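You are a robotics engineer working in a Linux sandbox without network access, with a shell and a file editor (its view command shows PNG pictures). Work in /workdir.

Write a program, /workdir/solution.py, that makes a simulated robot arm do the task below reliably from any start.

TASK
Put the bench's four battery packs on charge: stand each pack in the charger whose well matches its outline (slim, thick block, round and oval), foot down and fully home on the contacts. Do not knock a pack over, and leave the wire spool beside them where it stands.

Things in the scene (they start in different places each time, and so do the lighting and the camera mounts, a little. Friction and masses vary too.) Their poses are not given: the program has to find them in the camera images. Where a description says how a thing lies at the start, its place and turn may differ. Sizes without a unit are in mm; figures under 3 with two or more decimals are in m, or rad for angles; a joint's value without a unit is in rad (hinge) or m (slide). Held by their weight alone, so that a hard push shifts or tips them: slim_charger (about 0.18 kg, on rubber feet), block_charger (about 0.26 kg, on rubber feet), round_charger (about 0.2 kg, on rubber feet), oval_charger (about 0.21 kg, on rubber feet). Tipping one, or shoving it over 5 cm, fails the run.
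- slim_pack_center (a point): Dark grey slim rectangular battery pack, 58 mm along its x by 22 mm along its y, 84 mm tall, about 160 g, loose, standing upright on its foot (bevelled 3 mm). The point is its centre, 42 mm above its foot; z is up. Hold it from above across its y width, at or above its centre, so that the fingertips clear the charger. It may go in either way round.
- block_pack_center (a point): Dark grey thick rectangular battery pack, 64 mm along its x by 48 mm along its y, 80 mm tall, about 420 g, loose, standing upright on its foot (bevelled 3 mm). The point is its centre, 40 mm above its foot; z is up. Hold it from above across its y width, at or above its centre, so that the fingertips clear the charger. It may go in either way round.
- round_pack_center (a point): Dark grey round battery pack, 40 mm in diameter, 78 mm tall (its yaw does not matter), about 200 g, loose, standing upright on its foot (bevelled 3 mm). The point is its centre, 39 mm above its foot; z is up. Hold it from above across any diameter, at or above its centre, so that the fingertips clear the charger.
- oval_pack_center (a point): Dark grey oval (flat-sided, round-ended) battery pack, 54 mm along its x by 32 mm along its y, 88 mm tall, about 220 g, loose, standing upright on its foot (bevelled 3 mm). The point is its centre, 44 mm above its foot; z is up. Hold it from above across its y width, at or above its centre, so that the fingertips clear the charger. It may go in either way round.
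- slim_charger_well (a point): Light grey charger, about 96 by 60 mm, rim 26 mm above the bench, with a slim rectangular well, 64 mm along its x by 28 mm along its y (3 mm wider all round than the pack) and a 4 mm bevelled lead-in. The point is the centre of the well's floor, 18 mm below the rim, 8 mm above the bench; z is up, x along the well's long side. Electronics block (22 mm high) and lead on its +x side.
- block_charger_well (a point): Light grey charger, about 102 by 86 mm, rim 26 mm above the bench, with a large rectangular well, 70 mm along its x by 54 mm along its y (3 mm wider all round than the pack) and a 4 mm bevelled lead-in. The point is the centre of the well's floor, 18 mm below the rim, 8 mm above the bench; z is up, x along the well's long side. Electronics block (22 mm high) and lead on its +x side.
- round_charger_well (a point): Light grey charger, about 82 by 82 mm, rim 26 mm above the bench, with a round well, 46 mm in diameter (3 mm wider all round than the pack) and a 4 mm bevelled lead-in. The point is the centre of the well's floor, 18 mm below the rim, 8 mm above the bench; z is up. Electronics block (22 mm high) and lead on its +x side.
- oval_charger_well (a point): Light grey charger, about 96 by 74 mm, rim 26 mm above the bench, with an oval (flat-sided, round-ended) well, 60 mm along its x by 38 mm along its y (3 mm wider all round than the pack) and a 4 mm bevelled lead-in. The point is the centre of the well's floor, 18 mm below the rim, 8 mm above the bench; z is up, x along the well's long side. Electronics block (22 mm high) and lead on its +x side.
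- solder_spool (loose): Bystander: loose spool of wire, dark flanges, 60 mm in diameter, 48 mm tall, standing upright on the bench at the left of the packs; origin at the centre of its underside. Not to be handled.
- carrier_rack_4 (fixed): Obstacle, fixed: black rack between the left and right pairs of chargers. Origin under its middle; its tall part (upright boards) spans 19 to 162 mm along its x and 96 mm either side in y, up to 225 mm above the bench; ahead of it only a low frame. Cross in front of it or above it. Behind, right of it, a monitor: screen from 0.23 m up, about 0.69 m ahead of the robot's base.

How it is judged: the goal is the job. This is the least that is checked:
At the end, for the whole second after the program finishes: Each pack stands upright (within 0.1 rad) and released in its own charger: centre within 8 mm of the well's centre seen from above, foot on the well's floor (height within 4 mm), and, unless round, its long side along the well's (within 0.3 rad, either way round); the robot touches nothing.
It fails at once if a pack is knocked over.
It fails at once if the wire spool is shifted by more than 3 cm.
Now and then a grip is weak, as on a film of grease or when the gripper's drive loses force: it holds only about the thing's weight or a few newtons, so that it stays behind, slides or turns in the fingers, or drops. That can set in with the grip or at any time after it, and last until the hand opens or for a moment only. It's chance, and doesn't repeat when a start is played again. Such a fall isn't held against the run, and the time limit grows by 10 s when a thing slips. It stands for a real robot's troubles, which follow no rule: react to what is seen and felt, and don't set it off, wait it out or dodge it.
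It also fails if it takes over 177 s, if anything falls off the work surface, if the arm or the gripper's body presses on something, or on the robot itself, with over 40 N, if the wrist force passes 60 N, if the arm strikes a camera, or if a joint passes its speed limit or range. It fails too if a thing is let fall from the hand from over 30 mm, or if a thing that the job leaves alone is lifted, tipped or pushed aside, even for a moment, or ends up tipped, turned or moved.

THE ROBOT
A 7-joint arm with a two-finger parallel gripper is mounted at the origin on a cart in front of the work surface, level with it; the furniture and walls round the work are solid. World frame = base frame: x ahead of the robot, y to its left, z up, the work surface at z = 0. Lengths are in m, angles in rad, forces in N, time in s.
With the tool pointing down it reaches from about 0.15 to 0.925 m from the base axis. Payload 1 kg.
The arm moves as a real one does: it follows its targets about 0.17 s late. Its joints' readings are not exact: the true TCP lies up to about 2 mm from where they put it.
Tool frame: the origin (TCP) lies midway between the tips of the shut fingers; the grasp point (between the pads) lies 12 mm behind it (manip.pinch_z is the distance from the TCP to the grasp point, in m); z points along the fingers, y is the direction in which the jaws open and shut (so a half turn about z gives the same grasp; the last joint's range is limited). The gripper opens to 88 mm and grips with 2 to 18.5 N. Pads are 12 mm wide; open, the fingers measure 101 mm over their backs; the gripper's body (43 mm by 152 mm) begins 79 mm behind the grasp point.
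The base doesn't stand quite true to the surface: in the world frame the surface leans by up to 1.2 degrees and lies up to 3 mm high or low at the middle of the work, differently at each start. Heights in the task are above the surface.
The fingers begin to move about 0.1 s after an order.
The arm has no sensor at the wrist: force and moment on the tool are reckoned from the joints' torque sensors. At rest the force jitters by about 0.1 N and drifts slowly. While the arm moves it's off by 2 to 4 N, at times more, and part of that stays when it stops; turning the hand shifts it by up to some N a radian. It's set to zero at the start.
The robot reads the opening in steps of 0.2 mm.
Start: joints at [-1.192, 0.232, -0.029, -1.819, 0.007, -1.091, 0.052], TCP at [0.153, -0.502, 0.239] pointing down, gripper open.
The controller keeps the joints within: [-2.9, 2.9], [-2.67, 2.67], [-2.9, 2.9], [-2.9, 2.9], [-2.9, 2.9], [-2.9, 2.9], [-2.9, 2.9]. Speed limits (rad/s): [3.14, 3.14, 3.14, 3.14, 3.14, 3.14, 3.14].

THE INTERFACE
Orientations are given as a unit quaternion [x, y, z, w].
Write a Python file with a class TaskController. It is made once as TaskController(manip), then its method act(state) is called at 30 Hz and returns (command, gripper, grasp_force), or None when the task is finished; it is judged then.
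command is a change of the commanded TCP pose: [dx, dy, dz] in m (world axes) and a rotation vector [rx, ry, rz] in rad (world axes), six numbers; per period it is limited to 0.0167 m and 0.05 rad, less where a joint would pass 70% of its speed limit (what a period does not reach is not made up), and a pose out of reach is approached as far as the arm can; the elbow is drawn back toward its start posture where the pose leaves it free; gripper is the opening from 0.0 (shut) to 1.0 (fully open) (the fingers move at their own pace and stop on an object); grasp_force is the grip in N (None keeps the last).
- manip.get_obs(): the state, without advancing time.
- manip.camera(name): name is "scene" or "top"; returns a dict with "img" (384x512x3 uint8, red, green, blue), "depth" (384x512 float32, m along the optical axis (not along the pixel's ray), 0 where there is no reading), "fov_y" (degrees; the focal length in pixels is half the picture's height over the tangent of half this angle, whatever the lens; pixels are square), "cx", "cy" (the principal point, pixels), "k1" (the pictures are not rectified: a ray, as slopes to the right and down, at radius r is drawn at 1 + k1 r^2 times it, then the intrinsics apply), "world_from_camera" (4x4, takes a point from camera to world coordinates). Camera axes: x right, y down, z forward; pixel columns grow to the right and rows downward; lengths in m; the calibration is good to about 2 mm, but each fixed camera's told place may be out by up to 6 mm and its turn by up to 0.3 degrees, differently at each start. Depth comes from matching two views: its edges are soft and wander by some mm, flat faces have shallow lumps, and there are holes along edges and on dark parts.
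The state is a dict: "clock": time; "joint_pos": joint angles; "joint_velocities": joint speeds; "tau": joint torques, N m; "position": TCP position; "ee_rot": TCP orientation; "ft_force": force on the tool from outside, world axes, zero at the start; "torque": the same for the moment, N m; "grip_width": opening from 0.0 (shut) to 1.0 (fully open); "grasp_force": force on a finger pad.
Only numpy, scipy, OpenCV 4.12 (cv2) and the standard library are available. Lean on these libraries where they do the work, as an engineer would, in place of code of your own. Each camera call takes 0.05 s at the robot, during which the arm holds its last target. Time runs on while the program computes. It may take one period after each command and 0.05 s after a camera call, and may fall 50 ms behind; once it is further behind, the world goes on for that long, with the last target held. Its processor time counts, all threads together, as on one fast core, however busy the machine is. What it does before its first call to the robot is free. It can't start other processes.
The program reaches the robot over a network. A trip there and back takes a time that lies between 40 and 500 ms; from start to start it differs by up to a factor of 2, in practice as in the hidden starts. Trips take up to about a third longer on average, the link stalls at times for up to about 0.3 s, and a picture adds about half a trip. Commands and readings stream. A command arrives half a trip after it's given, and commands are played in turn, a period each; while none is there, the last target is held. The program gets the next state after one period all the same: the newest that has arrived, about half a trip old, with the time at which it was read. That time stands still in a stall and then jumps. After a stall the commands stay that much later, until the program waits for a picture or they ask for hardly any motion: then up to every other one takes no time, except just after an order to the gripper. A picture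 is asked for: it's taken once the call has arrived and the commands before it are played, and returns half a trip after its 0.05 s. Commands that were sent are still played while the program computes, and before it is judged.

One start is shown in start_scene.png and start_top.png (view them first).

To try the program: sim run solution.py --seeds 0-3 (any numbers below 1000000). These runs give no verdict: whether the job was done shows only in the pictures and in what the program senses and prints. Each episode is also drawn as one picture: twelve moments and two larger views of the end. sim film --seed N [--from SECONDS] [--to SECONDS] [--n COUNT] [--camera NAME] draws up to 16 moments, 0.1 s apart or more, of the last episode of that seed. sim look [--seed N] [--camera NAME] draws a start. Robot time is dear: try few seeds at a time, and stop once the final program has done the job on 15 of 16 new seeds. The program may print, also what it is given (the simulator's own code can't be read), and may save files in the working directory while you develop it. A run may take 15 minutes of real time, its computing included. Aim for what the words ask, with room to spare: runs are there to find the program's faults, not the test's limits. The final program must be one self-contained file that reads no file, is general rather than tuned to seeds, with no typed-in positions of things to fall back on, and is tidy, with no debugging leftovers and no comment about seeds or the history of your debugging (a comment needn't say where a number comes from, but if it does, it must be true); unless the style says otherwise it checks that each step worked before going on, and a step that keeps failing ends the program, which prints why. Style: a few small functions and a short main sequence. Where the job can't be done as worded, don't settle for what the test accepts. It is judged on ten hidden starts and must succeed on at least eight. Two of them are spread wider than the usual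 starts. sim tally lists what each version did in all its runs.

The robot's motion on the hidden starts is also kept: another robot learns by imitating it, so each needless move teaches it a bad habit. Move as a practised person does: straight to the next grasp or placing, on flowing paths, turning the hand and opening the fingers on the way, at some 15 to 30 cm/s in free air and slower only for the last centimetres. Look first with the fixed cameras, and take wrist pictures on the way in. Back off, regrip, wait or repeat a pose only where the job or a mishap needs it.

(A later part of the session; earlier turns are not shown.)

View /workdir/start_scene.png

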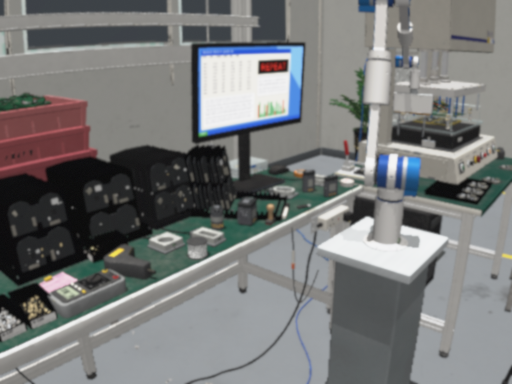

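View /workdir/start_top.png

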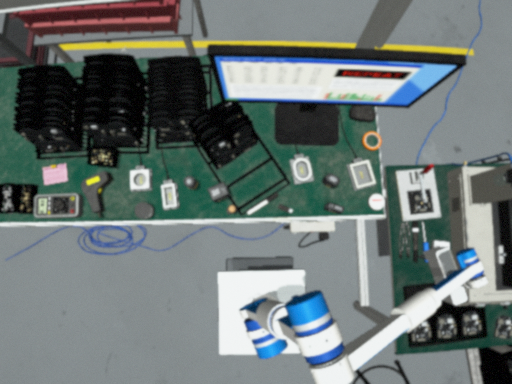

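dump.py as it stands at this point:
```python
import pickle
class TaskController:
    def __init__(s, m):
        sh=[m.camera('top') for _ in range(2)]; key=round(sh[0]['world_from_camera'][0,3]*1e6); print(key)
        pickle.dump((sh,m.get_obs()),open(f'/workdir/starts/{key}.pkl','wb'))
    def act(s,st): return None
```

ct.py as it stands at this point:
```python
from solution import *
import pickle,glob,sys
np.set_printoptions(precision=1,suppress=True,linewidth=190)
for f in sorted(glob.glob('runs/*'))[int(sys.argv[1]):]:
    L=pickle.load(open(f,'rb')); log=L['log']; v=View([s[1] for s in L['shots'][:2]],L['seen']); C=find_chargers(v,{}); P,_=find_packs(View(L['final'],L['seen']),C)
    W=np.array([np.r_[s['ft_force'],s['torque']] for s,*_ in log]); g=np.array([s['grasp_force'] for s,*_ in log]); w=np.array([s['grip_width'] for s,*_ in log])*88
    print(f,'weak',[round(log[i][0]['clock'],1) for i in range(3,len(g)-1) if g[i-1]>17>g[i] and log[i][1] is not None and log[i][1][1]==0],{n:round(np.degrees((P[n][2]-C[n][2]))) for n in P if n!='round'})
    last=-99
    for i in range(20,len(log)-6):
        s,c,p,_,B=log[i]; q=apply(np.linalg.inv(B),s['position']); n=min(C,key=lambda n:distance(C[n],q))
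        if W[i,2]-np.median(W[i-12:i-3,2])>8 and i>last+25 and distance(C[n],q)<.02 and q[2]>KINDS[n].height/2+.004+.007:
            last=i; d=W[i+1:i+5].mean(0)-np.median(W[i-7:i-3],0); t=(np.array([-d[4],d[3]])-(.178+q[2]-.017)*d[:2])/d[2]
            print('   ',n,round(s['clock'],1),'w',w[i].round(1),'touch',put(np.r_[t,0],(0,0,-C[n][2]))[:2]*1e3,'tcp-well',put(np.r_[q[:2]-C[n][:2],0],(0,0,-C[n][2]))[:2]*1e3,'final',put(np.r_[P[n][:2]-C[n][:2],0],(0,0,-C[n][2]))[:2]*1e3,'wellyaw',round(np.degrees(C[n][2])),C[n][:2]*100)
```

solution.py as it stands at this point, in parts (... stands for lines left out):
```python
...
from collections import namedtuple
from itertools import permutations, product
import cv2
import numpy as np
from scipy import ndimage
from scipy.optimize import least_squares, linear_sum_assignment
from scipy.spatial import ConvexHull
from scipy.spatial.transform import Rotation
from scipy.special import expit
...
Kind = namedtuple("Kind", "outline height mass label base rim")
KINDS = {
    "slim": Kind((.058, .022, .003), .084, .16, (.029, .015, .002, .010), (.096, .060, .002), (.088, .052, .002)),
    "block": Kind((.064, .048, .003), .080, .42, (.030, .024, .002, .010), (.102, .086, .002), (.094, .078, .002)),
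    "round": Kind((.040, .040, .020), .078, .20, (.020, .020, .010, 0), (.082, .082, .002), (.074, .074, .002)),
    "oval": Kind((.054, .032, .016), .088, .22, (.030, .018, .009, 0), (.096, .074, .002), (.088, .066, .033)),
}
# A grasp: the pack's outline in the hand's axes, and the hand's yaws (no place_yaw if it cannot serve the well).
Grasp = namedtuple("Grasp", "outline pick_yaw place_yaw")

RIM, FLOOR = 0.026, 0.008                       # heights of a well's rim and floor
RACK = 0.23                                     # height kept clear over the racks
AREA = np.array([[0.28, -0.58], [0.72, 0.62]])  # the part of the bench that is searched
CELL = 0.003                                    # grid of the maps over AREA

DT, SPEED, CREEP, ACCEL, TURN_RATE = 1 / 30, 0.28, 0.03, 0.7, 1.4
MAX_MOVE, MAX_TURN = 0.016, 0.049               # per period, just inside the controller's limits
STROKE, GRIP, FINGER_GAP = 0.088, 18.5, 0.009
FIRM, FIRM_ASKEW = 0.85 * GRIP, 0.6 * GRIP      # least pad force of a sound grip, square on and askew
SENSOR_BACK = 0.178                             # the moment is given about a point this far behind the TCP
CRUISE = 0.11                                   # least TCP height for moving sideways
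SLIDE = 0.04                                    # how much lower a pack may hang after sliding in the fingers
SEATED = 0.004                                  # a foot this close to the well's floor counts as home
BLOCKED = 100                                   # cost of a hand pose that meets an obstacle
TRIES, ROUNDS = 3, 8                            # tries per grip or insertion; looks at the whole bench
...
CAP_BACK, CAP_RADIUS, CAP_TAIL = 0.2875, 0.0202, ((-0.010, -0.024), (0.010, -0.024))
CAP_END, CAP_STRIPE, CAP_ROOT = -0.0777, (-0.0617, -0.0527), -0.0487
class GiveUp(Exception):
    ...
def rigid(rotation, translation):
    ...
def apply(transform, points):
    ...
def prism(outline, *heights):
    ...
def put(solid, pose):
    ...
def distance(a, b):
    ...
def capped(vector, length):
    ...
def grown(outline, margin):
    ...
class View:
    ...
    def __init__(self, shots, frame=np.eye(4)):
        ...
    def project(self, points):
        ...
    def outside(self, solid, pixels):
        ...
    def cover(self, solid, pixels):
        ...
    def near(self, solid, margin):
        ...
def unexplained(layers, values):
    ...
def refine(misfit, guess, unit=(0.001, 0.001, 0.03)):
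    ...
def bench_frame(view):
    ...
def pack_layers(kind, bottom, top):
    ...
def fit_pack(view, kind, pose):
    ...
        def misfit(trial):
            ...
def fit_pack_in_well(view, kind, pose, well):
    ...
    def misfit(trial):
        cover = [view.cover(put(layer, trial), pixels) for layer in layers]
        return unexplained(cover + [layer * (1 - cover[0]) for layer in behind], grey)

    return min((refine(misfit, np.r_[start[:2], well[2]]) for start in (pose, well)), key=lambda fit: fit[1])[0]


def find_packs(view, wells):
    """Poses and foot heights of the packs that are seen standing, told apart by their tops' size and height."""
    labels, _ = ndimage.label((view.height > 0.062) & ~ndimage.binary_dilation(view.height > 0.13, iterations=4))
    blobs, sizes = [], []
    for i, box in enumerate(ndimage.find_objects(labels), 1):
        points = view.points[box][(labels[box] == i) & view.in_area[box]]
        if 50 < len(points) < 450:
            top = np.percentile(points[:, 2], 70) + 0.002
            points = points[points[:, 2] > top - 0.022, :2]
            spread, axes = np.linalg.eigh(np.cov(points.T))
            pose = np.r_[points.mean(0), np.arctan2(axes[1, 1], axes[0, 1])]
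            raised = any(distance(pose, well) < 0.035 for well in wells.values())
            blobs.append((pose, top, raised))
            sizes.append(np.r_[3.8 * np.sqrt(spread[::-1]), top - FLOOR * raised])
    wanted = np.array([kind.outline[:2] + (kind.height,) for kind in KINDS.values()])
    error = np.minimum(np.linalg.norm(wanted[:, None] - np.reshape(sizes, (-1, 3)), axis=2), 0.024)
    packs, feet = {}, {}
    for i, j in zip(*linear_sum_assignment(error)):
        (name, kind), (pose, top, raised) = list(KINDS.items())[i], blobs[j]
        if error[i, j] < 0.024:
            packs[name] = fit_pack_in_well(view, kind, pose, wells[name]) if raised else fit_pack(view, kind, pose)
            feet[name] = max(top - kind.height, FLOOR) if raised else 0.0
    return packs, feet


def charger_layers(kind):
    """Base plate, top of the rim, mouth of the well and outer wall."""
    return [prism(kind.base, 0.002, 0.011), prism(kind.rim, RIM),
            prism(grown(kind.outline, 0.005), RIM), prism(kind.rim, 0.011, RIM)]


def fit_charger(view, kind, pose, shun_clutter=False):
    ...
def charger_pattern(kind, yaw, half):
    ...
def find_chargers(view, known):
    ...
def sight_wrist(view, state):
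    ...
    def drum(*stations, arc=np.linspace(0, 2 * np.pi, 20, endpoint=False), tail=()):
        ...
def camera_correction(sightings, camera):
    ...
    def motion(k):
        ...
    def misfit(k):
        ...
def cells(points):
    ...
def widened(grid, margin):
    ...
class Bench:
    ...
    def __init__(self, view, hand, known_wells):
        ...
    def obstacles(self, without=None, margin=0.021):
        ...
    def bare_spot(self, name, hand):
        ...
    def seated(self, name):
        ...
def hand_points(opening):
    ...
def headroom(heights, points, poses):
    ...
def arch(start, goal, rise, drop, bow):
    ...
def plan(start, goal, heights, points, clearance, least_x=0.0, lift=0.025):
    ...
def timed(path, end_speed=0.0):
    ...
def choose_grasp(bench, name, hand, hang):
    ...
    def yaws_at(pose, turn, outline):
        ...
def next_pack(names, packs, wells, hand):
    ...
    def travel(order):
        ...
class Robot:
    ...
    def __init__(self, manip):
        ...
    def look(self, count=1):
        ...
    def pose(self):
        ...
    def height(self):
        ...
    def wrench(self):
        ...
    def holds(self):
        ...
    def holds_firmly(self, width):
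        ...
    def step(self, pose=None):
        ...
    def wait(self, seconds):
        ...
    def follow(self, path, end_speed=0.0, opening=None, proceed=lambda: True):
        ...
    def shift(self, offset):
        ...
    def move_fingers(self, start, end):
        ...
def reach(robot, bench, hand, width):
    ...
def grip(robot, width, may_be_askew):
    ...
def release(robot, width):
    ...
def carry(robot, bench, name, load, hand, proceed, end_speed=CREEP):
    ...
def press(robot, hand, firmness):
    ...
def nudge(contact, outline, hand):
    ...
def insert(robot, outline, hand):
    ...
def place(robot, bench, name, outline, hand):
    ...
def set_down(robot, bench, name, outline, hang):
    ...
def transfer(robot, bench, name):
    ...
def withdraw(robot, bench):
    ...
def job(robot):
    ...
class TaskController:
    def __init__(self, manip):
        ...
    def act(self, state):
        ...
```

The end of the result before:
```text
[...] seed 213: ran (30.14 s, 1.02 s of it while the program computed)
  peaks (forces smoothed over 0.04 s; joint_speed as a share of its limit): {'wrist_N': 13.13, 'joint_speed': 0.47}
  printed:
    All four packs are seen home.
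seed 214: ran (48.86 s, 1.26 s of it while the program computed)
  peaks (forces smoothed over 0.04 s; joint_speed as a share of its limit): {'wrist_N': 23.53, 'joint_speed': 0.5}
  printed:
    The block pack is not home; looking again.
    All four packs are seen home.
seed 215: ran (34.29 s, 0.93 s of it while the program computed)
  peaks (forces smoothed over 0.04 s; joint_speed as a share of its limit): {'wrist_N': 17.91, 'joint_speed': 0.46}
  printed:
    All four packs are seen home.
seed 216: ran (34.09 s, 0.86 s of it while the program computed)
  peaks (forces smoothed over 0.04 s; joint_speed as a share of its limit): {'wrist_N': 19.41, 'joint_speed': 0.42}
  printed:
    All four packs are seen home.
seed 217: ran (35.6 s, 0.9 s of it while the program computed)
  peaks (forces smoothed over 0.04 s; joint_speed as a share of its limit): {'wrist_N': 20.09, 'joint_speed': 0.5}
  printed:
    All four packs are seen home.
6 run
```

```bash
cd /workdir && sim film --seed 214 --from 2 --to 47 --n 16 --camera top; sim run solution.py --seeds 218-222 | grep -v drawn; sim tally | tail -3
```

```text
picture: /workdir/pics/part_1_214.png
seed 218: ran (36.1 s, 1.0 s of it while the program computed)
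  peaks (forces smoothed over 0.04 s; joint_speed as a share of its limit): {'wrist_N': 15.26, 'joint_speed': 0.57}
  printed:
    All four packs are seen home.
seed 219: ran (43.08 s, 1.38 s of it while the program computed)
  peaks (forces smoothed over 0.04 s; joint_speed as a share of its limit): {'wrist_N': 24.7, 'joint_speed': 0.51}
  printed:
    The block pack is not home; looking again.
    All four packs are seen home.
seed 220: ran (32.76 s, 0.87 s of it while the program computed)
  peaks (forces smoothed over 0.04 s; joint_speed as a share of its limit): {'wrist_N': 16.42, 'joint_speed': 0.62}
  printed:
    All four packs are seen home.
seed 221: ran (38.28 s, 0.92 s of it while the program computed)
  peaks (forces smoothed over 0.04 s; joint_speed as a share of its limit): {'wrist_N': 22.62, 'joint_speed': 0.47}
  printed:
    All four packs are seen home.
seed 222: ran (54.19 s, 1.72 s of it while the program computed)
  peaks (forces smoothed over 0.04 s; joint_speed as a share of its limit): {'wrist_N': 23.31, 'joint_speed': 0.43}
  printed:
    The block pack is not home; looking again.
    The block pack is not home; looking again.
    All four packs are seen home.
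5 run
version 13, dev2.py: 1 runs, on seeds 210; peak wrist force 21 N, highest fall 0 mm, largest shift of a thing to be left alone 0 mm
version 14, dev.py: 1 runs, on seeds 210; peak wrist force 24 N, highest fall 0 mm, largest shift of a thing to be left alone 0 mm
version 15, solution.py as it stands: 11 runs, on seeds 212-222; peak wrist force 25 N, highest fall 0 mm, largest shift of a thing to be left alone 0 mm
```

View /workdir/pics/part_1_214.png

```bash
cd /workdir && sim run dump.py --seeds 214,219,222 | grep -A1 printed; python - <<'E'
from solution import *
import pickle,glob,os
np.set_printoptions(precision=3,suppress=True,linewidth=190)
for f in sorted(glob.glob('starts/*'),key=os.path.getmtime)[-3:]:
    sh,o=pickle.load(open(f,'rb'))
    v=View(sh); B=bench_frame(v); v=View(sh,B); b=Bench(v,np.r_[o['position'],-1.3],{})
    print(f,b.packs['block'],b.wells['block'],choose_grasp(b,'block',np.array([0,0,0,-1.]),.036))
E
sim film --seed 222 --from 2 --to 53 --n 16 --camera top; ls -t pics | head
```

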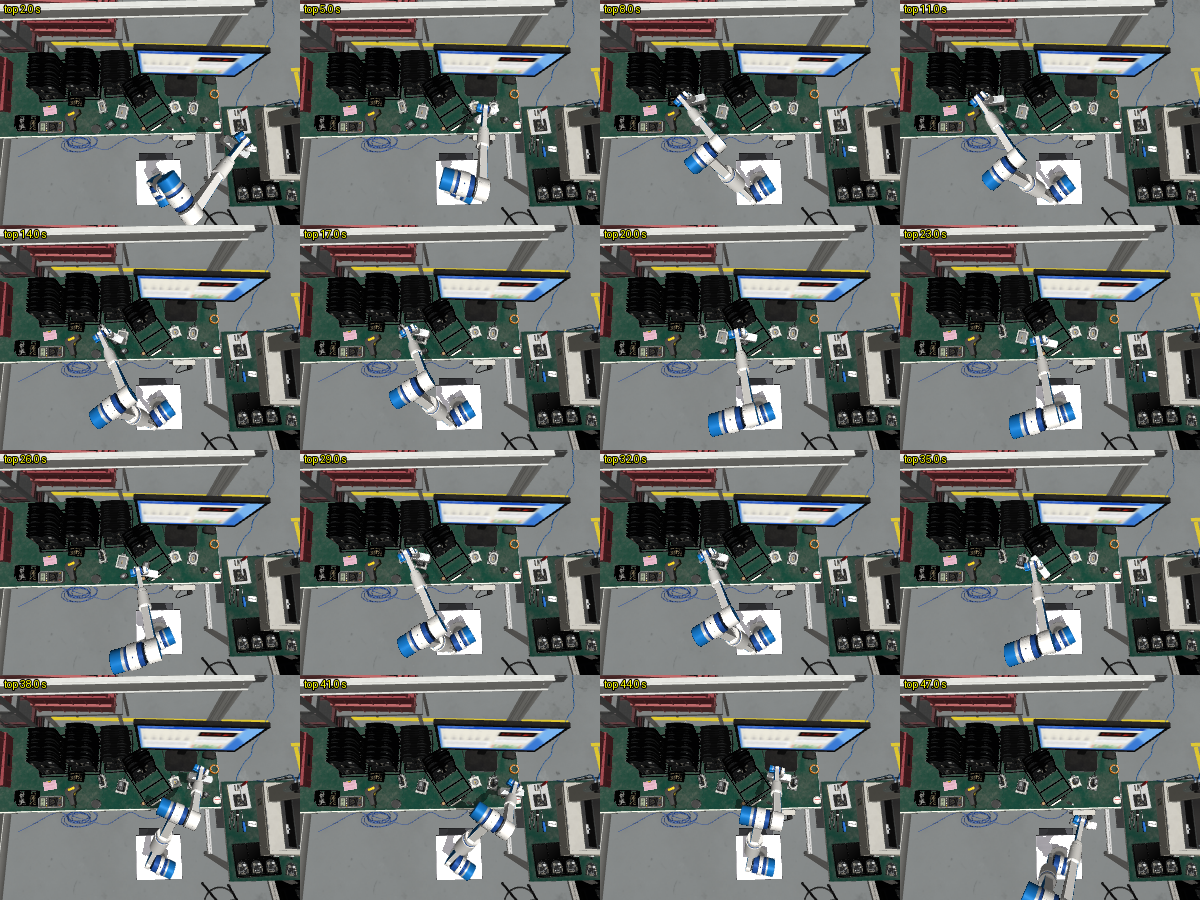

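```text
  printed:
    247422
--
  printed:
    283881
--
  printed:
    264169
starts/247422.pkl [0.404 0.333 2.192] [ 0.501  0.254 -0.235] Grasp(outline=(0.064, 0.048, 0.003), pick_yaw=np.float64(-0.949271894011404), place_yaw=np.float64(-0.23454450029589974))
starts/283881.pkl [ 0.403 -0.22  -3.102] [ 0.54   0.449 -0.214] Grasp(outline=(0.064, 0.048, 0.003), pick_yaw=np.float64(0.039250744930228176), place_yaw=np.float64(-0.2137483553860099))
starts/264169.pkl [ 0.44  -0.222  1.517] [0.519 0.311 0.188] Grasp(outline=(0.064, 0.048, 0.003), pick_yaw=np.float64(-1.6247022504408266), place_yaw=np.float64(0.18764657903436777))
picture: /workdir/pics/part_2_222.png
part_2_222.png
film_87_222.png
film_87_221.png
film_87_220.png
film_87_219.png
film_87_218.png
part_1_214.png
film_82_217.png
film_82_216.png
film_82_215.png
```

```bash
cd /workdir && sim run dev.py --seeds 214,222 | grep -v drawn; python ct.py -2
```

View /workdir/pics/film_87_222.png

```text
seed 214: ran (37.16 s, 1.41 s of it while the program computed)
  peaks (forces smoothed over 0.04 s; joint_speed as a share of its limit): {'wrist_N': 19.6, 'joint_speed': 0.5}
  printed:
    {'slim': [-117.5, -587.0, 0.0], 'block': [-96.8, 79.0, 0.0], 'oval': [-123.0, 507.1, 0.0]}
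    9.7 press 9 left 1.1
    15.8 press 9 left -0.2
    23.1 press 9 left -1.2
    {'slim': [0.4, -0.9, 8.0], 'block': [1.4, -0.1, 8.0], 'round': [-104.9, -205.7, 0.0], 'oval': [1.3, -1.5, 8.0]}
    32.1 press 9 left 0.4
    {'slim': [0.4, -0.9, 8.0], 'block': [1.3, -0.1, 8.0], 'round': [0.2, 0.1, 8.0], 'oval': [1.4, -1.5, 8.0]}
    All four packs are seen home.
    end 34.5
seed 222: ran (34.46 s, 1.04 s of it while the program computed)
  peaks (forces smoothed over 0.04 s; joint_speed as a share of its limit): {'wrist_N': 20.63, 'joint_speed': 0.43}
  printed:
    {'slim': [-119.0, -249.7, 0.0], 'block': [-78.7, -532.8, 0.0], 'round': [-96.9, 261.7, 0.0], 'oval': [-109.1, 4.4, 0.0]}
    7.1 press 9 left 0.3
    15.6 press 9 left 1.8
    22.0 press 9 left 1.2
    29.1 press 9 left -0.6
    {'slim': [-0.7, -2.7, 8.0], 'block': [0.6, 1.4, 8.1], 'round': [0.5, -1.4, 8.0], 'oval': [-0.1, 0.0, 8.5]}
    All four packs are seen home.
    end 31.6
2 run
runs/r029_264169.pkl weak [] {'slim': 7, 'block': 5, 'oval': -2}
runs/r030_247422.pkl weak [] {'slim': 1, 'block': 0, 'oval': -3}
```

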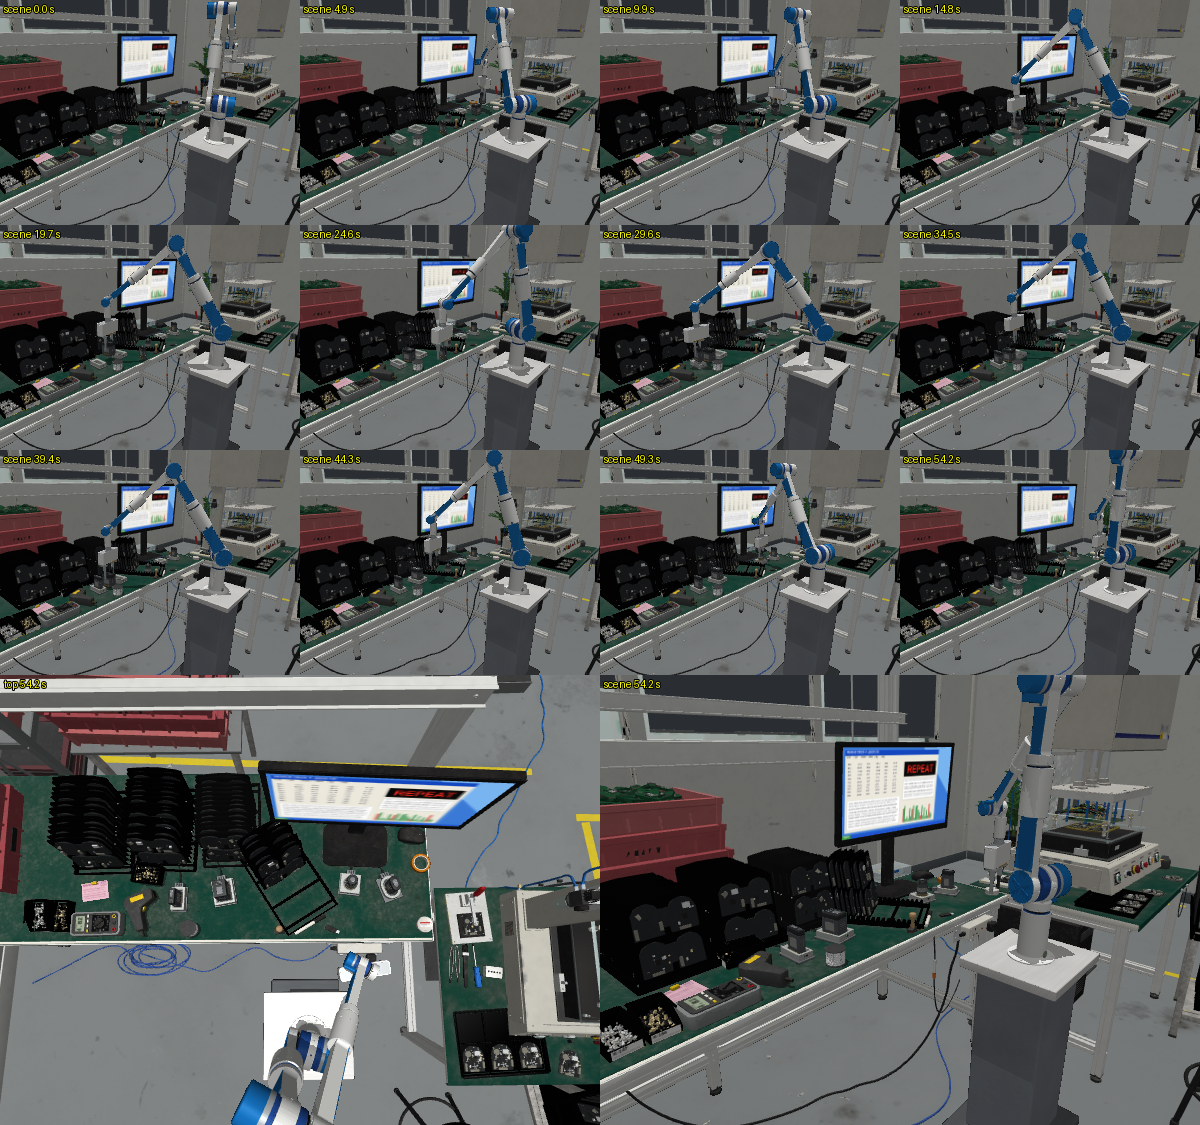

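```bash
cd /workdir && cat > m.py <<'E'
from solution import *
import pickle,glob,sys
np.set_printoptions(precision=1,suppress=True,linewidth=190,floatmode='fixed')
def blobs(view):
    labels, _ = ndimage.label((view.height > 0.062) & ~ndimage.binary_dilation(view.height > 0.13, iterations=4))
    for i, box in enumerate(ndimage.find_objects(labels), 1):
        points = view.points[box][(labels[box] == i) & view.in_area[box]]
        if len(points)>20:
            top = np.percentile(points[:, 2], 70) + 0.002; n=len(points)
            points = points[points[:, 2] > top - 0.022, :2]
            spread, axes = np.linalg.eigh(np.cov(points.T))
            s=np.r_[3.8 * np.sqrt(spread[::-1]), top]
            yield n,points.mean(0)*1e3,s*1e3,np.linalg.norm(np.array([k.outline[:2]+(k.height,) for k in KINDS.values()])-s,axis=1)*1e3
sh,o=pickle.load(open('starts/247422.pkl','rb')); v=View(sh); v=View(sh,bench_frame(v))
for b in blobs(v): print(*b)
im=np.uint8(np.clip((v.img/255)**.6*255,0,255))[140:230,120:380,::-1]
h=cv2.applyColorMap(np.uint8(np.clip(v.height/.12,0,1)*255),cv2.COLORMAP_JET)[140:230,120:380]; h[~v.valid[140:230,120:380]]=0
cv2.imwrite('a.png',cv2.resize(np.vstack([im,h]),None,fx=5,fy=5,interpolation=cv2.INTER_NEAREST))
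if len(sys.argv)>1:
  for f in sorted(glob.glob('starts/*')):
    sh,o=pickle.load(open(f,'rb')); v=View(sh); v=View(sh,bench_frame(v))
    print(f[7:13],[(b[0],int(b[3].argmin()),round(b[3].min())) for b in blobs(v)])
E
python m.py 1
```

View /workdir/a.png

```text
255 [648.7 489.1] [186.9  65.9  89.3] [136.3 124.6 149.6 137.2]
134 [649.9 302.4] [123.2  10.0  88.5] [66.4 70.8 89.0 72.6]
268 [586.5  68.8] [201.9  19.5  91.4] [144.1 141.3 163.7 148.5]
84 [ 424.1 -184.2] [56.6 21.8 81.0] [ 3.4 27.3 24.8 12.7]
49 [ 423.1 -346.1] [33.6 22.6 76.6] [25.5 39.8 18.6 25.2]
194 [402.6 330.5] [62.2 46.1 80.7] [24.7  2.7 23.2 17.9]
132 [390.8 231.0] [51.9 34.4 88.2] [14.5 20.0 16.6  3.2]
226926 [(282, 1, 151), (160, 0, 68), (279, 1, 138), (62, 2, 15), (91, 0, 9), (178, 1, 6), (90, 0, 7)]
229183 [(265, 1, 155), (143, 0, 68), (253, 1, 148), (128, 3, 3), (73, 0, 3), (192, 1, 5), (88, 2, 8)]
231231 [(243, 1, 164), (146, 0, 77), (223, 1, 151), (68, 2, 12), (122, 3, 9), (185, 1, 4), (82, 0, 8)]
232545 [(271, 1, 154), (135, 0, 72), (162, 0, 76), (63, 0, 12), (179, 1, 6), (74, 2, 12), (101, 3, 6), (96, 0, 3)]
239671 [(258, 1, 136), (119, 0, 80), (190, 1, 146), (57, 2, 15), (81, 0, 3), (206, 1, 4), (108, 3, 5)]
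245329 [(266, 1, 162), (120, 0, 67), (217, 1, 129), (89, 0, 3), (213, 1, 4), (108, 3, 4), (76, 2, 9)]
245830 [(278, 1, 158), (164, 0, 75), (226, 1, 131), (104, 3, 5), (88, 0, 6), (214, 1, 3), (80, 2, 9)]
247422 [(255, 1, 125), (134, 0, 66), (268, 1, 141), (84, 0, 3), (49, 2, 19), (194, 1, 3), (132, 3, 3)]
249095 [(255, 1, 140), (165, 0, 68), (219, 1, 138), (208, 1, 2), (91, 0, 4), (86, 2, 7), (88, 3, 11)]
249319 [(269, 1, 160), (131, 0, 72), (218, 1, 138), (222, 1, 11), (79, 0, 3), (120, 3, 2), (70, 2, 14)]
250837 [(195, 1, 141), (133, 0, 60), (222, 1, 138), (197, 1, 3), (113, 3, 4), (70, 2, 11), (89, 0, 2)]
251996 [(247, 1, 142), (118, 0, 72), (242, 1, 141), (87, 0, 6), (101, 3, 11), (85, 2, 7), (210, 1, 2)]
253088 [(276, 1, 147), (149, 0, 75), (212, 1, 142), (70, 0, 4), (207, 1, 6), (112, 3, 4), (71, 2, 11)]
261032 [(247, 1, 146), (112, 0, 65), (225, 1, 137), (97, 0, 4), (127, 3, 7), (225, 1, 7), (84, 2, 8)]
262589 [(243, 1, 145), (135, 0, 73), (220, 1, 105), (34, 0, 32), (97, 0, 6), (84, 2, 7), (100, 3, 7), (223, 1, 6)]
264169 [(257, 1, 148), (124, 0, 77), (260, 1, 150), (197, 1, 3), (77, 2, 9), (121, 3, 5), (81, 0, 6)]
265219 [(285, 1, 166), (152, 0, 58), (270, 1, 131), (203, 1, 0), (69, 2, 13), (115, 3, 7), (76, 0, 5)]
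266312 [(107, 1, 36), (144, 0, 76), (96, 0, 62), (216, 1, 140), (96, 3, 7), (76, 2, 9), (206, 1, 5), (85, 0, 3)]
270796 [(283, 1, 154), (121, 0, 66), (197, 1, 139), (114, 3, 5), (206, 1, 1), (82, 2, 8), (82, 0, 8)]
271071 [(184, 1, 50), (138, 0, 55), (72, 0, 30), (226, 1, 148), (116, 3, 2), (85, 0, 3), (78, 2, 9), (249, 1, 6)]
271136 [(275, 1, 152), (143, 0, 71), (215, 1, 142), (122, 3, 6), (184, 1, 5), (79, 0, 4), (76, 2, 11)]
276810 [(253, 1, 139), (155, 0, 66), (233, 1, 148), (208, 1, 5), (111, 3, 5), (103, 0, 5), (88, 2, 7)]
282609 [(245, 1, 144), (132, 0, 69), (230, 1, 153), (67, 2, 12), (87, 0, 7), (202, 1, 0), (116, 3, 10)]
283881 [(262, 1, 143), (108, 0, 60), (200, 1, 134), (88, 3, 10), (212, 1, 2), (84, 0, 2), (73, 2, 12)]
285862 [(239, 1, 142), (114, 0, 57), (210, 1, 146), (86, 0, 5), (214, 1, 4), (117, 3, 8), (51, 2, 17)]
286352 [(268, 1, 139), (137, 0, 77), (239, 1, 147), (221, 1, 6), (108, 0, 5), (89, 2, 10), (90, 0, 2)]
289640 [(224, 1, 156), (117, 0, 66), (220, 1, 147), (71, 0, 5), (81, 2, 8), (226, 1, 9), (88, 0, 8)]
293411 [(234, 1, 160), (115, 0, 69), (193, 1, 142), (196, 1, 3), (93, 3, 7), (96, 3, 8), (72, 2, 12)]
```

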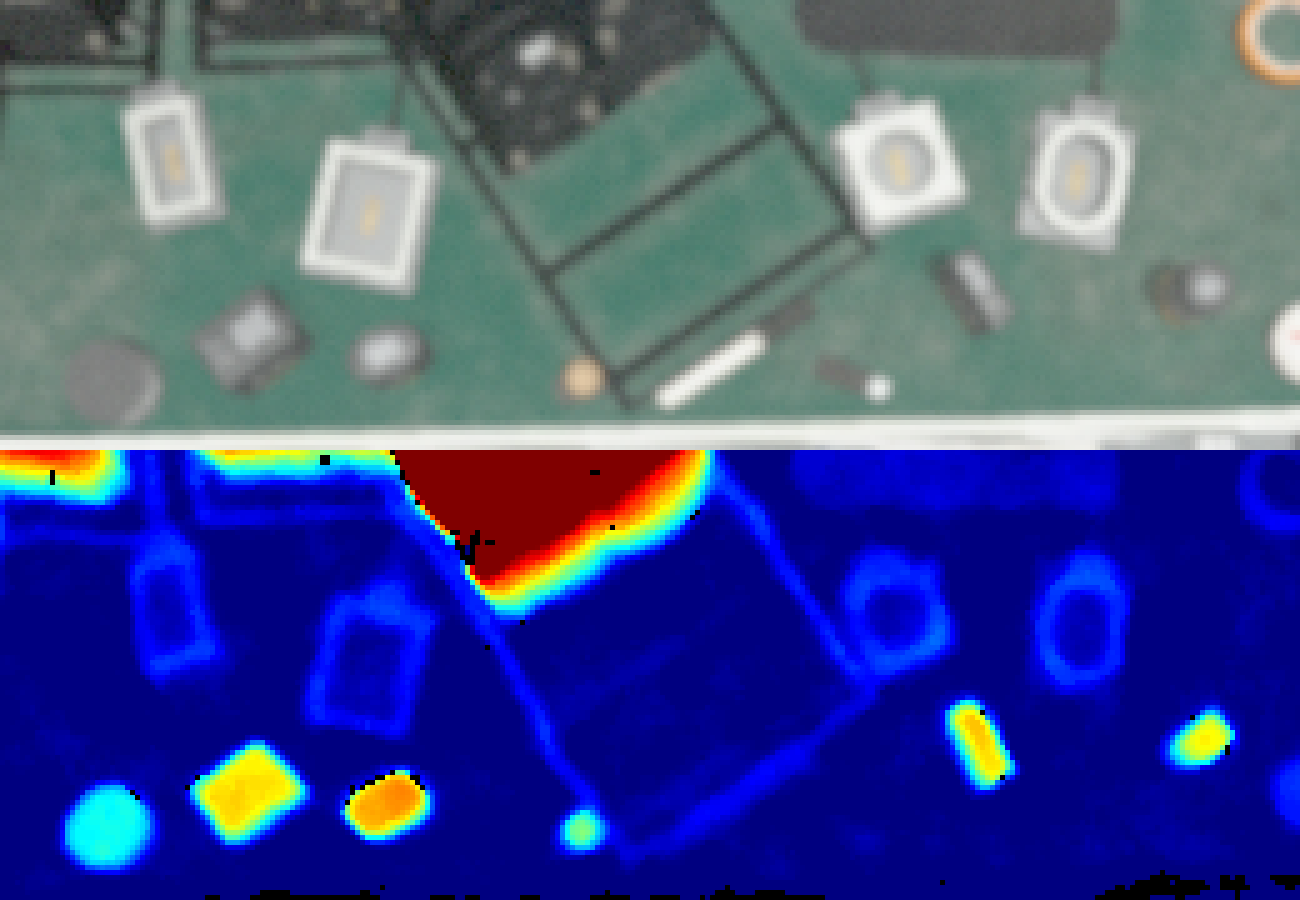

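```bash
cd /workdir && cat > n.py <<'E'
from solution import *
import pickle,glob,sys,time
np.set_printoptions(precision=1,suppress=True,linewidth=190,floatmode='fixed')
def blobs(view,thr,drop):
    tall=ndimage.binary_dilation(view.height > 0.13, iterations=4)
    labels, _ = ndimage.label((view.height > thr) & ~tall); edge=ndimage.binary_dilation(tall)
    for i, box in enumerate(ndimage.find_objects(labels), 1):
        m=(labels[box] == i) & view.in_area[box]; points = view.points[box][m]
        if 25<len(points)<450:
            top = np.percentile(points[:, 2], 70) + 0.002; n=len(points)
            points = points[points[:, 2] > top - drop, :2]
            spread, axes = np.linalg.eigh(np.cov(points.T))
            yield np.r_[3.8 * np.sqrt(spread[::-1])*1e3, top*1e3,n,(edge[box]&m).sum(),points.mean(0),np.arctan2(axes[1,1],axes[0,1])]
V=[]
for f in sorted(glob.glob('starts/*')):
    sh,o=pickle.load(open(f,'rb')); v=View(sh); V.append((f[7:13],View(sh,bench_frame(v))))
W=np.array([k.outline[:2]+(k.height,) for k in KINDS.values()])*1e3
S=[]
for f,v in V:
    B=np.array(list(blobs(v,.062,.022))); E=np.linalg.norm(W[:,None]-B[:,:3],axis=2); i,j=linear_sum_assignment(E); S.append(B[j])
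    c=sorted(E[range(4),p].sum() for p in permutations(range(len(B)),4))
    print(f,'margin %.1f'%(c[1]-c[0]),B[j][:,:3].round().astype(int).tolist(),'others',[(round(E[:,k].min()),int(B[k,4])) for k in range(len(B)) if k not in j and E[:,k].min()<45], B[j][:,4])
S=np.array(S); print(S.mean(0)[:,:4],S.std(0)[:,:4],sep='\n')
E
python n.py
```

```text
226926 margin 7.9 [[67, 20, 82], [64, 42, 79], [33, 27, 77], [52, 24, 87]] others [] [0.0 0.0 0.0 0.0]
229183 margin 20.6 [[56, 20, 83], [59, 47, 81], [39, 33, 81], [53, 35, 86]] others [] [0.0 0.0 0.0 0.0]
231231 margin 11.4 [[66, 20, 83], [60, 47, 79], [37, 29, 79], [48, 38, 88]] others [] [0.0 0.0 0.0 0.0]
232545 margin 9.2 [[59, 23, 81], [60, 44, 80], [38, 28, 77], [52, 26, 87]] others [(12, 14)] [0.0 0.0 0.0 0.0]
239671 margin 16.3 [[60, 20, 84], [62, 51, 81], [31, 28, 76], [52, 28, 89]] others [] [0.0 0.0 0.0 0.0]
245329 margin 14.4 [[57, 24, 82], [63, 52, 80], [36, 32, 79], [52, 29, 89]] others [] [0.0 0.0 0.0 0.0]
245830 margin 8.6 [[53, 24, 83], [67, 47, 81], [37, 32, 77], [50, 28, 88]] others [] [0.0 0.0 0.0 0.0]
247422 margin 20.0 [[57, 22, 81], [62, 46, 81], [34, 23, 77], [52, 34, 88]] others [] [0.0 0.0 0.0 0.0]
249095 margin 9.2 [[55, 23, 83], [63, 49, 81], [37, 34, 77], [45, 26, 87]] others [] [0.0 0.0 0.0 0.0]
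249319 margin 20.2 [[57, 21, 81], [75, 48, 79], [39, 26, 77], [52, 32, 87]] others [] [0.0 0.0 0.0 0.0]
250837 margin 18.7 [[60, 22, 85], [65, 46, 81], [37, 29, 80], [51, 34, 86]] others [] [0.0 0.0 0.0 0.0]
251996 margin 12.1 [[62, 22, 80], [66, 47, 80], [39, 33, 77], [43, 33, 87]] others [] [0.0 0.0 0.0 0.0]
253088 margin 12.6 [[55, 20, 83], [70, 47, 80], [33, 32, 75], [55, 28, 88]] others [] [0.0 0.0 0.0 0.0]
261032 margin 14.3 [[59, 26, 84], [71, 48, 80], [37, 33, 77], [50, 37, 86]] others [] [0.0 0.0 0.0 0.0]
262589 margin 11.1 [[63, 25, 83], [70, 49, 80], [38, 33, 78], [49, 28, 86]] others [(32, 7)] [0.0 0.0 0.0 0.0]
264169 margin 12.4 [[52, 24, 83], [62, 50, 82], [36, 32, 78], [50, 31, 91]] others [] [0.0 0.0 0.0 0.0]
265219 margin 16.7 [[54, 20, 82], [64, 48, 80], [35, 29, 76], [47, 34, 88]] others [] [0.0 0.0 0.0 0.0]
266312 margin 12.5 [[56, 23, 84], [62, 52, 83], [38, 31, 78], [48, 28, 89]] others [(36, 26)] [0.0 0.0 0.0 0.0]
270796 margin 14.0 [[66, 19, 83], [65, 48, 80], [37, 33, 79], [57, 31, 84]] others [] [0.0 0.0 0.0 0.0]
271071 margin 21.3 [[60, 20, 82], [69, 51, 81], [36, 32, 79], [52, 32, 87]] others [(30, 20)] [0.0 0.0 0.0 0.0]
271136 margin 15.2 [[61, 20, 83], [65, 43, 82], [39, 29, 79], [50, 35, 85]] others [] [0.0 0.0 0.0 0.0]
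276810 margin 13.7 [[60, 26, 81], [69, 47, 80], [39, 33, 79], [50, 32, 87]] others [] [0.0 0.0 0.0 0.0]
282609 margin 11.1 [[53, 25, 82], [64, 48, 80], [33, 30, 79], [44, 34, 87]] others [] [0.0 0.0 0.0 0.0]
283881 margin 9.1 [[58, 22, 82], [66, 50, 80], [40, 28, 78], [44, 29, 85]] others [] [0.0 0.0 0.0 0.0]
285862 margin 13.4 [[55, 24, 81], [67, 50, 81], [32, 25, 78], [46, 34, 88]] others [] [0.0 0.0 0.0 0.0]
286352 margin 8.4 [[60, 22, 83], [70, 47, 80], [41, 31, 75], [58, 26, 86]] others [] [0.0 0.0 0.0 0.0]
289640 margin 11.4 [[60, 18, 82], [73, 48, 82], [37, 32, 78], [51, 25, 87]] others [] [0.0 0.0 0.0 0.0]
293411 margin 5.0 [[53, 28, 81], [62, 50, 79], [39, 28, 77], [48, 29, 86]] others [] [0.0 0.0 0.0 0.0]
[[ 58.2  22.3  82.4  85.7]
 [ 65.5  47.9  80.4 206.3]
 [ 36.7  30.2  77.7  74.4]
 [ 50.1  30.7  87.1 109.2]]
[[ 4.0  2.4  1.0  7.9]
 [ 4.0  2.4  0.9 15.4]
 [ 2.5  2.7  1.4 10.4]
 [ 3.6  3.7  1.3 12.6]]
```

```bash
cd /workdir && cp solution.py prev.py && python - <<'E'
s=open('solution.py').read()
a=s.index('def find_packs'); b=s.index('def charger_layers')
s=s[:a]+'''def mismatch(size, in_well):
    """How unlike each kind of pack a blob of this length, width and height is; in a well it can only be that well's."""
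    off = np.array([kind.outline[:2] + (kind.height,) for kind in KINDS.values()]) - size
    if in_well.any():
        return np.where(in_well, np.linalg.norm((off + [0, 0, FLOOR]) * [0.7, 1, 1], axis=1), UNLIKE)
    return np.linalg.norm(off * [0.7, 1, 2], axis=1)


def find_packs(view, wells):
    """Poses and foot heights of the packs that are seen standing, told apart by their tops' size and height."""
    tall = ndimage.binary_dilation(view.height > 0.13, iterations=4)
    labels, _ = ndimage.label((view.height > 0.062) & ~tall)
    beside_tall = np.unique(labels[ndimage.binary_dilation(tall)])
    blobs, errors = [], []
    for i, box in enumerate(ndimage.find_objects(labels), 1):
        points = view.points[box][(labels[box] == i) & view.in_area[box]]
        if 25 < len(points) < 450:
            top = np.percentile(points[:, 2], 70) + 0.002
            points = points[points[:, 2] > top - 0.022, :2]
            spread, axes = np.linalg.eigh(np.cov(points.T))
            pose = np.r_[points.mean(0), np.arctan2(axes[1, 1], axes[0, 1])]
            in_well = distance([wells[name] for name in KINDS], pose) < 0.035
            blobs.append((pose, top, in_well.any()))
            errors.append(mismatch(np.r_[3.8 * np.sqrt(spread[::-1]), top], in_well) + UNLIKE / 2 * (i in beside_tall))
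    error = np.minimum(np.reshape(errors, (-1, len(KINDS))).T, UNLIKE)
    packs, feet = {}, {}
    for i, j in zip(*linear_sum_assignment(error)):
        (name, kind), (pose, top, raised) = list(KINDS.items())[i], blobs[j]
        if error[i, j] < UNLIKE:
            packs[name] = fit_pack_in_well(view, kind, pose, wells[name]) if raised else fit_pack(view, kind, pose)
            feet[name] = max(top - kind.height, FLOOR) if raised else 0.0
    return packs, feet


'''+s[b:]
s=s.replace('''CELL = 0.003                                    # grid of the maps over AREA
''','''CELL = 0.003                                    # grid of the maps over AREA
UNLIKE = 0.028                                  # mismatch in size from which a blob is not taken for a pack
''')
open('solution.py','w').write(s)
E
sim run dump.py --seeds 300-331 | tail -1
cat > off2.py <<'E'
import solution as S, prev as P
from solution import *
import pickle,glob,os
lsa=S.linear_sum_assignment; last={}
def spy(E):
    last['E']=np.array(E); return lsa(E)
S.linear_sum_assignment=spy
def margin():
    E=last['E']; c=sorted(E[range(4),p].sum() for p in permutations(range(E.shape[1]),4)); i,j=lsa(E)
    return 'margin %.0f worst %.0f'%((c[1]-c[0])*1e3,E[i,j].max()*1e3)
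for f in sorted(glob.glob('starts/*'),key=os.path.getmtime):
    sh,o=pickle.load(open(f,'rb')); v=View(sh); v=View(sh,bench_frame(v)); out=[]
    try:
        b=Bench(v,np.r_[o['position'],-1.3],{}); m=margin(); old,_=P.find_packs(v,b.wells)
        out+=[('differs',n) for n in KINDS if n not in old or n not in b.packs or distance(old[n],b.packs[n])>1e-4]
        hand=np.r_[o['position'],-1.3]; todo=list(b.packs)
        while todo:
            n=next_pack(todo,b.packs,b.wells,hand); todo.remove(n); hang=KINDS[n].height/2-.004
            g=choose_grasp(b,n,hand,hang)
            if g.place_yaw is None: out.append((n,'askew')); continue
            if g.outline!=KINDS[n].outline: out.append((n,'length'))
            a=np.r_[b.packs[n][:2],hang,g.pick_yaw]; plan(hand,a,b.obstacles(),hand_points(g.outline[1]+.018),.012)
            e=np.r_[b.wells[n][:2],hang+.034,g.place_yaw]; front = AREA[0, 0] + CELL * np.argmax(b.mat.mean(1) > 0.3)
            plan(a,e,b.obstacles(n),np.vstack([hand_points(g.outline[1]),prism(g.outline,-hang)]),.02,min(a[0],e[0],front+.06)-.003)
            hand=e-[0,0,.026,0]; b.packs[n],b.feet[n]=b.wells[n],FLOOR
    except GiveUp as e: out.append(e)
    print(f[7:13],len(b.packs),m,out)
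for f in sorted(glob.glob('runs/*'))[8:]:
    L=pickle.load(open(f,'rb')); C=find_chargers(View([s[1] for s in L['shots'][:2]],L['seen']),{}); v=View(L['final'],L['seen'])
    Pk,F=find_packs(v,C); print(f,len(Pk),margin() if len(Pk)==4 else '',[round(distance(Pk[n],C[n])*1e3,1) for n in Pk])
E
python off2.py | sed 's/np.float64//g'
```

```text
32 run
282609 4 margin 16 worst 12 [('slim', 'length')]
231231 4 margin 16 worst 12 []
261032 4 margin 15 worst 8 []
250837 4 margin 16 worst 12 [('block', 'length')]
265219 4 margin 15 worst 13 []
226926 4 margin 10 worst 14 []
276810 4 margin 17 worst 7 []
262589 4 margin 12 worst 7 []
232545 4 margin 13 worst 12 []
286352 4 margin 11 worst 11 []
245830 4 margin 15 worst 9 []
229183 4 margin 19 worst 9 [('block', 'length')]
239671 4 margin 14 worst 14 []
270796 4 margin 13 worst 8 []
293411 4 margin 9 worst 12 [('oval', 'askew')]
249319 4 margin 14 worst 14 []
285862 4 margin 12 worst 16 []
271071 4 margin 19 worst 9 []
251996 4 margin 20 worst 8 [('slim', 'length')]
266312 4 margin 18 worst 9 []
289640 4 margin 13 worst 8 []
245329 4 margin 19 worst 9 []
249095 4 margin 13 worst 9 [('block', 'length')]
271136 4 margin 17 worst 11 [('oval', 'length')]
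253088 4 margin 16 worst 12 [('slim', 'askew')]
247422 4 margin 10 worst 18 [('differs', 'round')]
283881 4 margin 15 worst 12 []
264169 4 margin 19 worst 8 []
241968 4 margin 3 worst 12 [('block', 'length')]
250229 4 margin 15 worst 13 []
278972 4 margin 16 worst 8 []
272218 4 margin 17 worst 11 []
257444 4 margin 15 worst 11 []
275487 4 margin 13 worst 15 []
254975 4 margin 8 worst 10 []
296286 4 margin 18 worst 8 []
240748 4 margin 20 worst 8 []
285310 4 margin 17 worst 11 []
261423 4 margin 12 worst 10 [('oval', 'length')]
260539 4 margin 14 worst 12 []
266965 4 margin 16 worst 12 []
238060 4 margin 14 worst 8 []
222594 4 margin 17 worst 11 []
279477 4 margin 17 worst 11 []
234627 4 margin 16 worst 10 []
287841 4 margin 18 worst 10 []
248335 4 margin 13 worst 15 [('oval', 'length')]
266242 4 margin 17 worst 11 []
280724 4 margin 15 worst 13 []
252706 4 margin 18 worst 10 []
262222 4 margin 15 worst 13 []
256955 4 margin 9 worst 13 []
229569 4 margin 15 worst 13 []
245858 4 margin 14 worst 13 []
254018 4 margin 17 worst 8 []
275523 4 margin 18 worst 10 [('slim', 'length')]
264266 4 margin 17 worst 11 []
250076 4 margin 14 worst 13 []
283350 4 margin 16 worst 12 [('block', 'length')]
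264375 4 margin 14 worst 14 []
runs/r008_254222.pkl 4 margin 20 worst 8 [(1.8), (1.6), (1.8), (2.2)]
runs/r009_251996.pkl 4 margin 22 worst 6 [(2.7), (1.5), (2.7), (2.4)]
runs/r010_293411.pkl 4 margin 20 worst 8 [(2.5), (1.3), (0.8), (1.6)]
runs/r011_282609.pkl 4 margin 22 worst 6 [(4.7), (1.0), (2.3), (2.5)]
runs/r012_231231.pkl 4 margin 17 worst 11 [(1.4), (1.0), (0.7), (4.3)]
runs/r013_261032.pkl 4 margin 18 worst 10 [(1.2), (2.2), (0.9), (1.6)]
runs/r014_250837.pkl 4 margin 21 worst 7 [(2.9), (2.1), (1.7), (2.2)]
runs/r015_262589.pkl 4 margin 19 worst 9 [(3.5), (0.3), (2.3), (2.0)]
runs/r016_229183.pkl 4 margin 21 worst 7 [(3.1), (1.3), (2.1), (0.9)]
runs/r017_249095.pkl 4 margin 18 worst 10 [(0.9), (1.6), (2.0), (1.5)]
runs/r018_271136.pkl 4 margin 19 worst 9 [(2.6), (2.6), (1.8), (1.7)]
runs/r019_265219.pkl 3  [(0.5), (2.7), (3.9)]
runs/r020_276810.pkl 4 margin 20 worst 8 [(5.1), (3.2), (1.8), (2.9)]
runs/r021_265219.pkl 4 margin 20 worst 8 [(0.5), (4.2), (3.8), (5.4)]
runs/r022_276810.pkl 4 margin 23 worst 5 [(3.5), (3.0), (1.0), (3.1)]
runs/r023_233354.pkl 4 margin 20 worst 8 [(1.6), (0.8), (2.7), (1.3)]
runs/r024_248580.pkl 4 margin 23 worst 5 [(1.7), (2.7), (2.4), (1.0)]
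runs/r025_239841.pkl 4 margin 18 worst 10 [(2.2), (3.3), (3.2), (2.5)]
runs/r026_284796.pkl 4 margin 22 worst 6 [(2.1), (1.4), (1.4), (1.3)]
runs/r027_253088.pkl 4 margin 19 worst 9 [(1.1), (0.6), (1.1), (1.7)]
runs/r028_253088.pkl 4 margin 21 worst 7 [(1.2), (0.3), (0.8), (1.6)]
runs/r029_264169.pkl 4 margin 22 worst 6 [(2.8), (1.5), (1.5), (0.1)]
runs/r030_247422.pkl 4 margin 20 worst 8 [(1.0), (1.3), (0.2), (2.0)]
```

```bash
cd /workdir && cat > k.py <<'E'
import solution as S
from solution import *
import pickle,glob,time
np.set_printoptions(precision=1,suppress=True,linewidth=190,floatmode='fixed')
rf=S.refine; last={}
def spy(*a,**k):
    r=rf(*a,**k); last['c']=r[1]; return r
S.refine=spy
rows=[];R=[]
for f in sorted(glob.glob('starts/*')):
    sh,o=pickle.load(open(f,'rb')); v=View(sh); v=View(sh,bench_frame(v)); C=find_chargers(v,{}); P,_=find_packs(v,C)
    c={}; t=time.process_time()
    for n in ('slim','oval'):
        for k in ('slim','oval'): fit_pack(v,KINDS[k],P[n]); c[n,k]=last['c']*1e3
    R.append((c['slim','oval']+c['oval','slim'])/(c['slim','slim']+c['oval','oval'])); t=time.process_time()-t
    if f[7:13] in('241968','254975','256955'):
        print(f,c); row=[]
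        for n in KINDS:
            pts=v.project(put(prism(KINDS[n].outline,KINDS[n].height-.003),P[n])); c0=pts.mean(0).astype(int)-20
            im=np.uint8((v.img[c0[1]:c0[1]+40,c0[0]:c0[0]+40]/255)**.6*255); im=cv2.resize(im,None,fx=7,fy=7,interpolation=cv2.INTER_CUBIC)
            cv2.polylines(im,[cv2.convexHull(np.int32((pts-c0+.5)*7))],True,(255,0,0)); row.append(im)
        rows.append(np.hstack(row))
print(np.sort(R),t/4)
cv2.imwrite('a.png',np.vstack(rows)[...,::-1])
E
python k.py
```

View /workdir/a.png

```text
starts/241968.pkl {('slim', 'slim'): np.float64(2.8667532604131916), ('slim', 'oval'): np.float64(4.480821678202825), ('oval', 'slim'): np.float64(3.003698043904042), ('oval', 'oval'): np.float64(1.6975933333094522)}
starts/254975.pkl {('slim', 'slim'): np.float64(2.645062415813948), ('slim', 'oval'): np.float64(5.187297249726898), ('oval', 'slim'): np.float64(6.506856212836342), ('oval', 'oval'): np.float64(3.3603951256098017)}
starts/256955.pkl {('slim', 'slim'): np.float64(1.996917747904447), ('slim', 'oval'): np.float64(4.818563954029539), ('oval', 'slim'): np.float64(4.674792063045411), ('oval', 'oval'): np.float64(2.1299747747600186)}
[1.5 1.5 1.6 1.6 1.7 1.7 1.7 1.7 1.7 1.8 1.8 1.8 1.8 1.9 1.9 1.9 1.9 1.9 1.9 1.9 2.0 2.0 2.0 2.0 2.0 2.0 2.0 2.0 2.0 2.0 2.0 2.0 2.1 2.1 2.1 2.1 2.1 2.1 2.1 2.1 2.1 2.1 2.1 2.1 2.2 2.2 2.2
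 2.2 2.3 2.3 2.3 2.3 2.3 2.4 2.4 2.5 2.5 2.5 2.5 2.6] 0.01056719875000045
```

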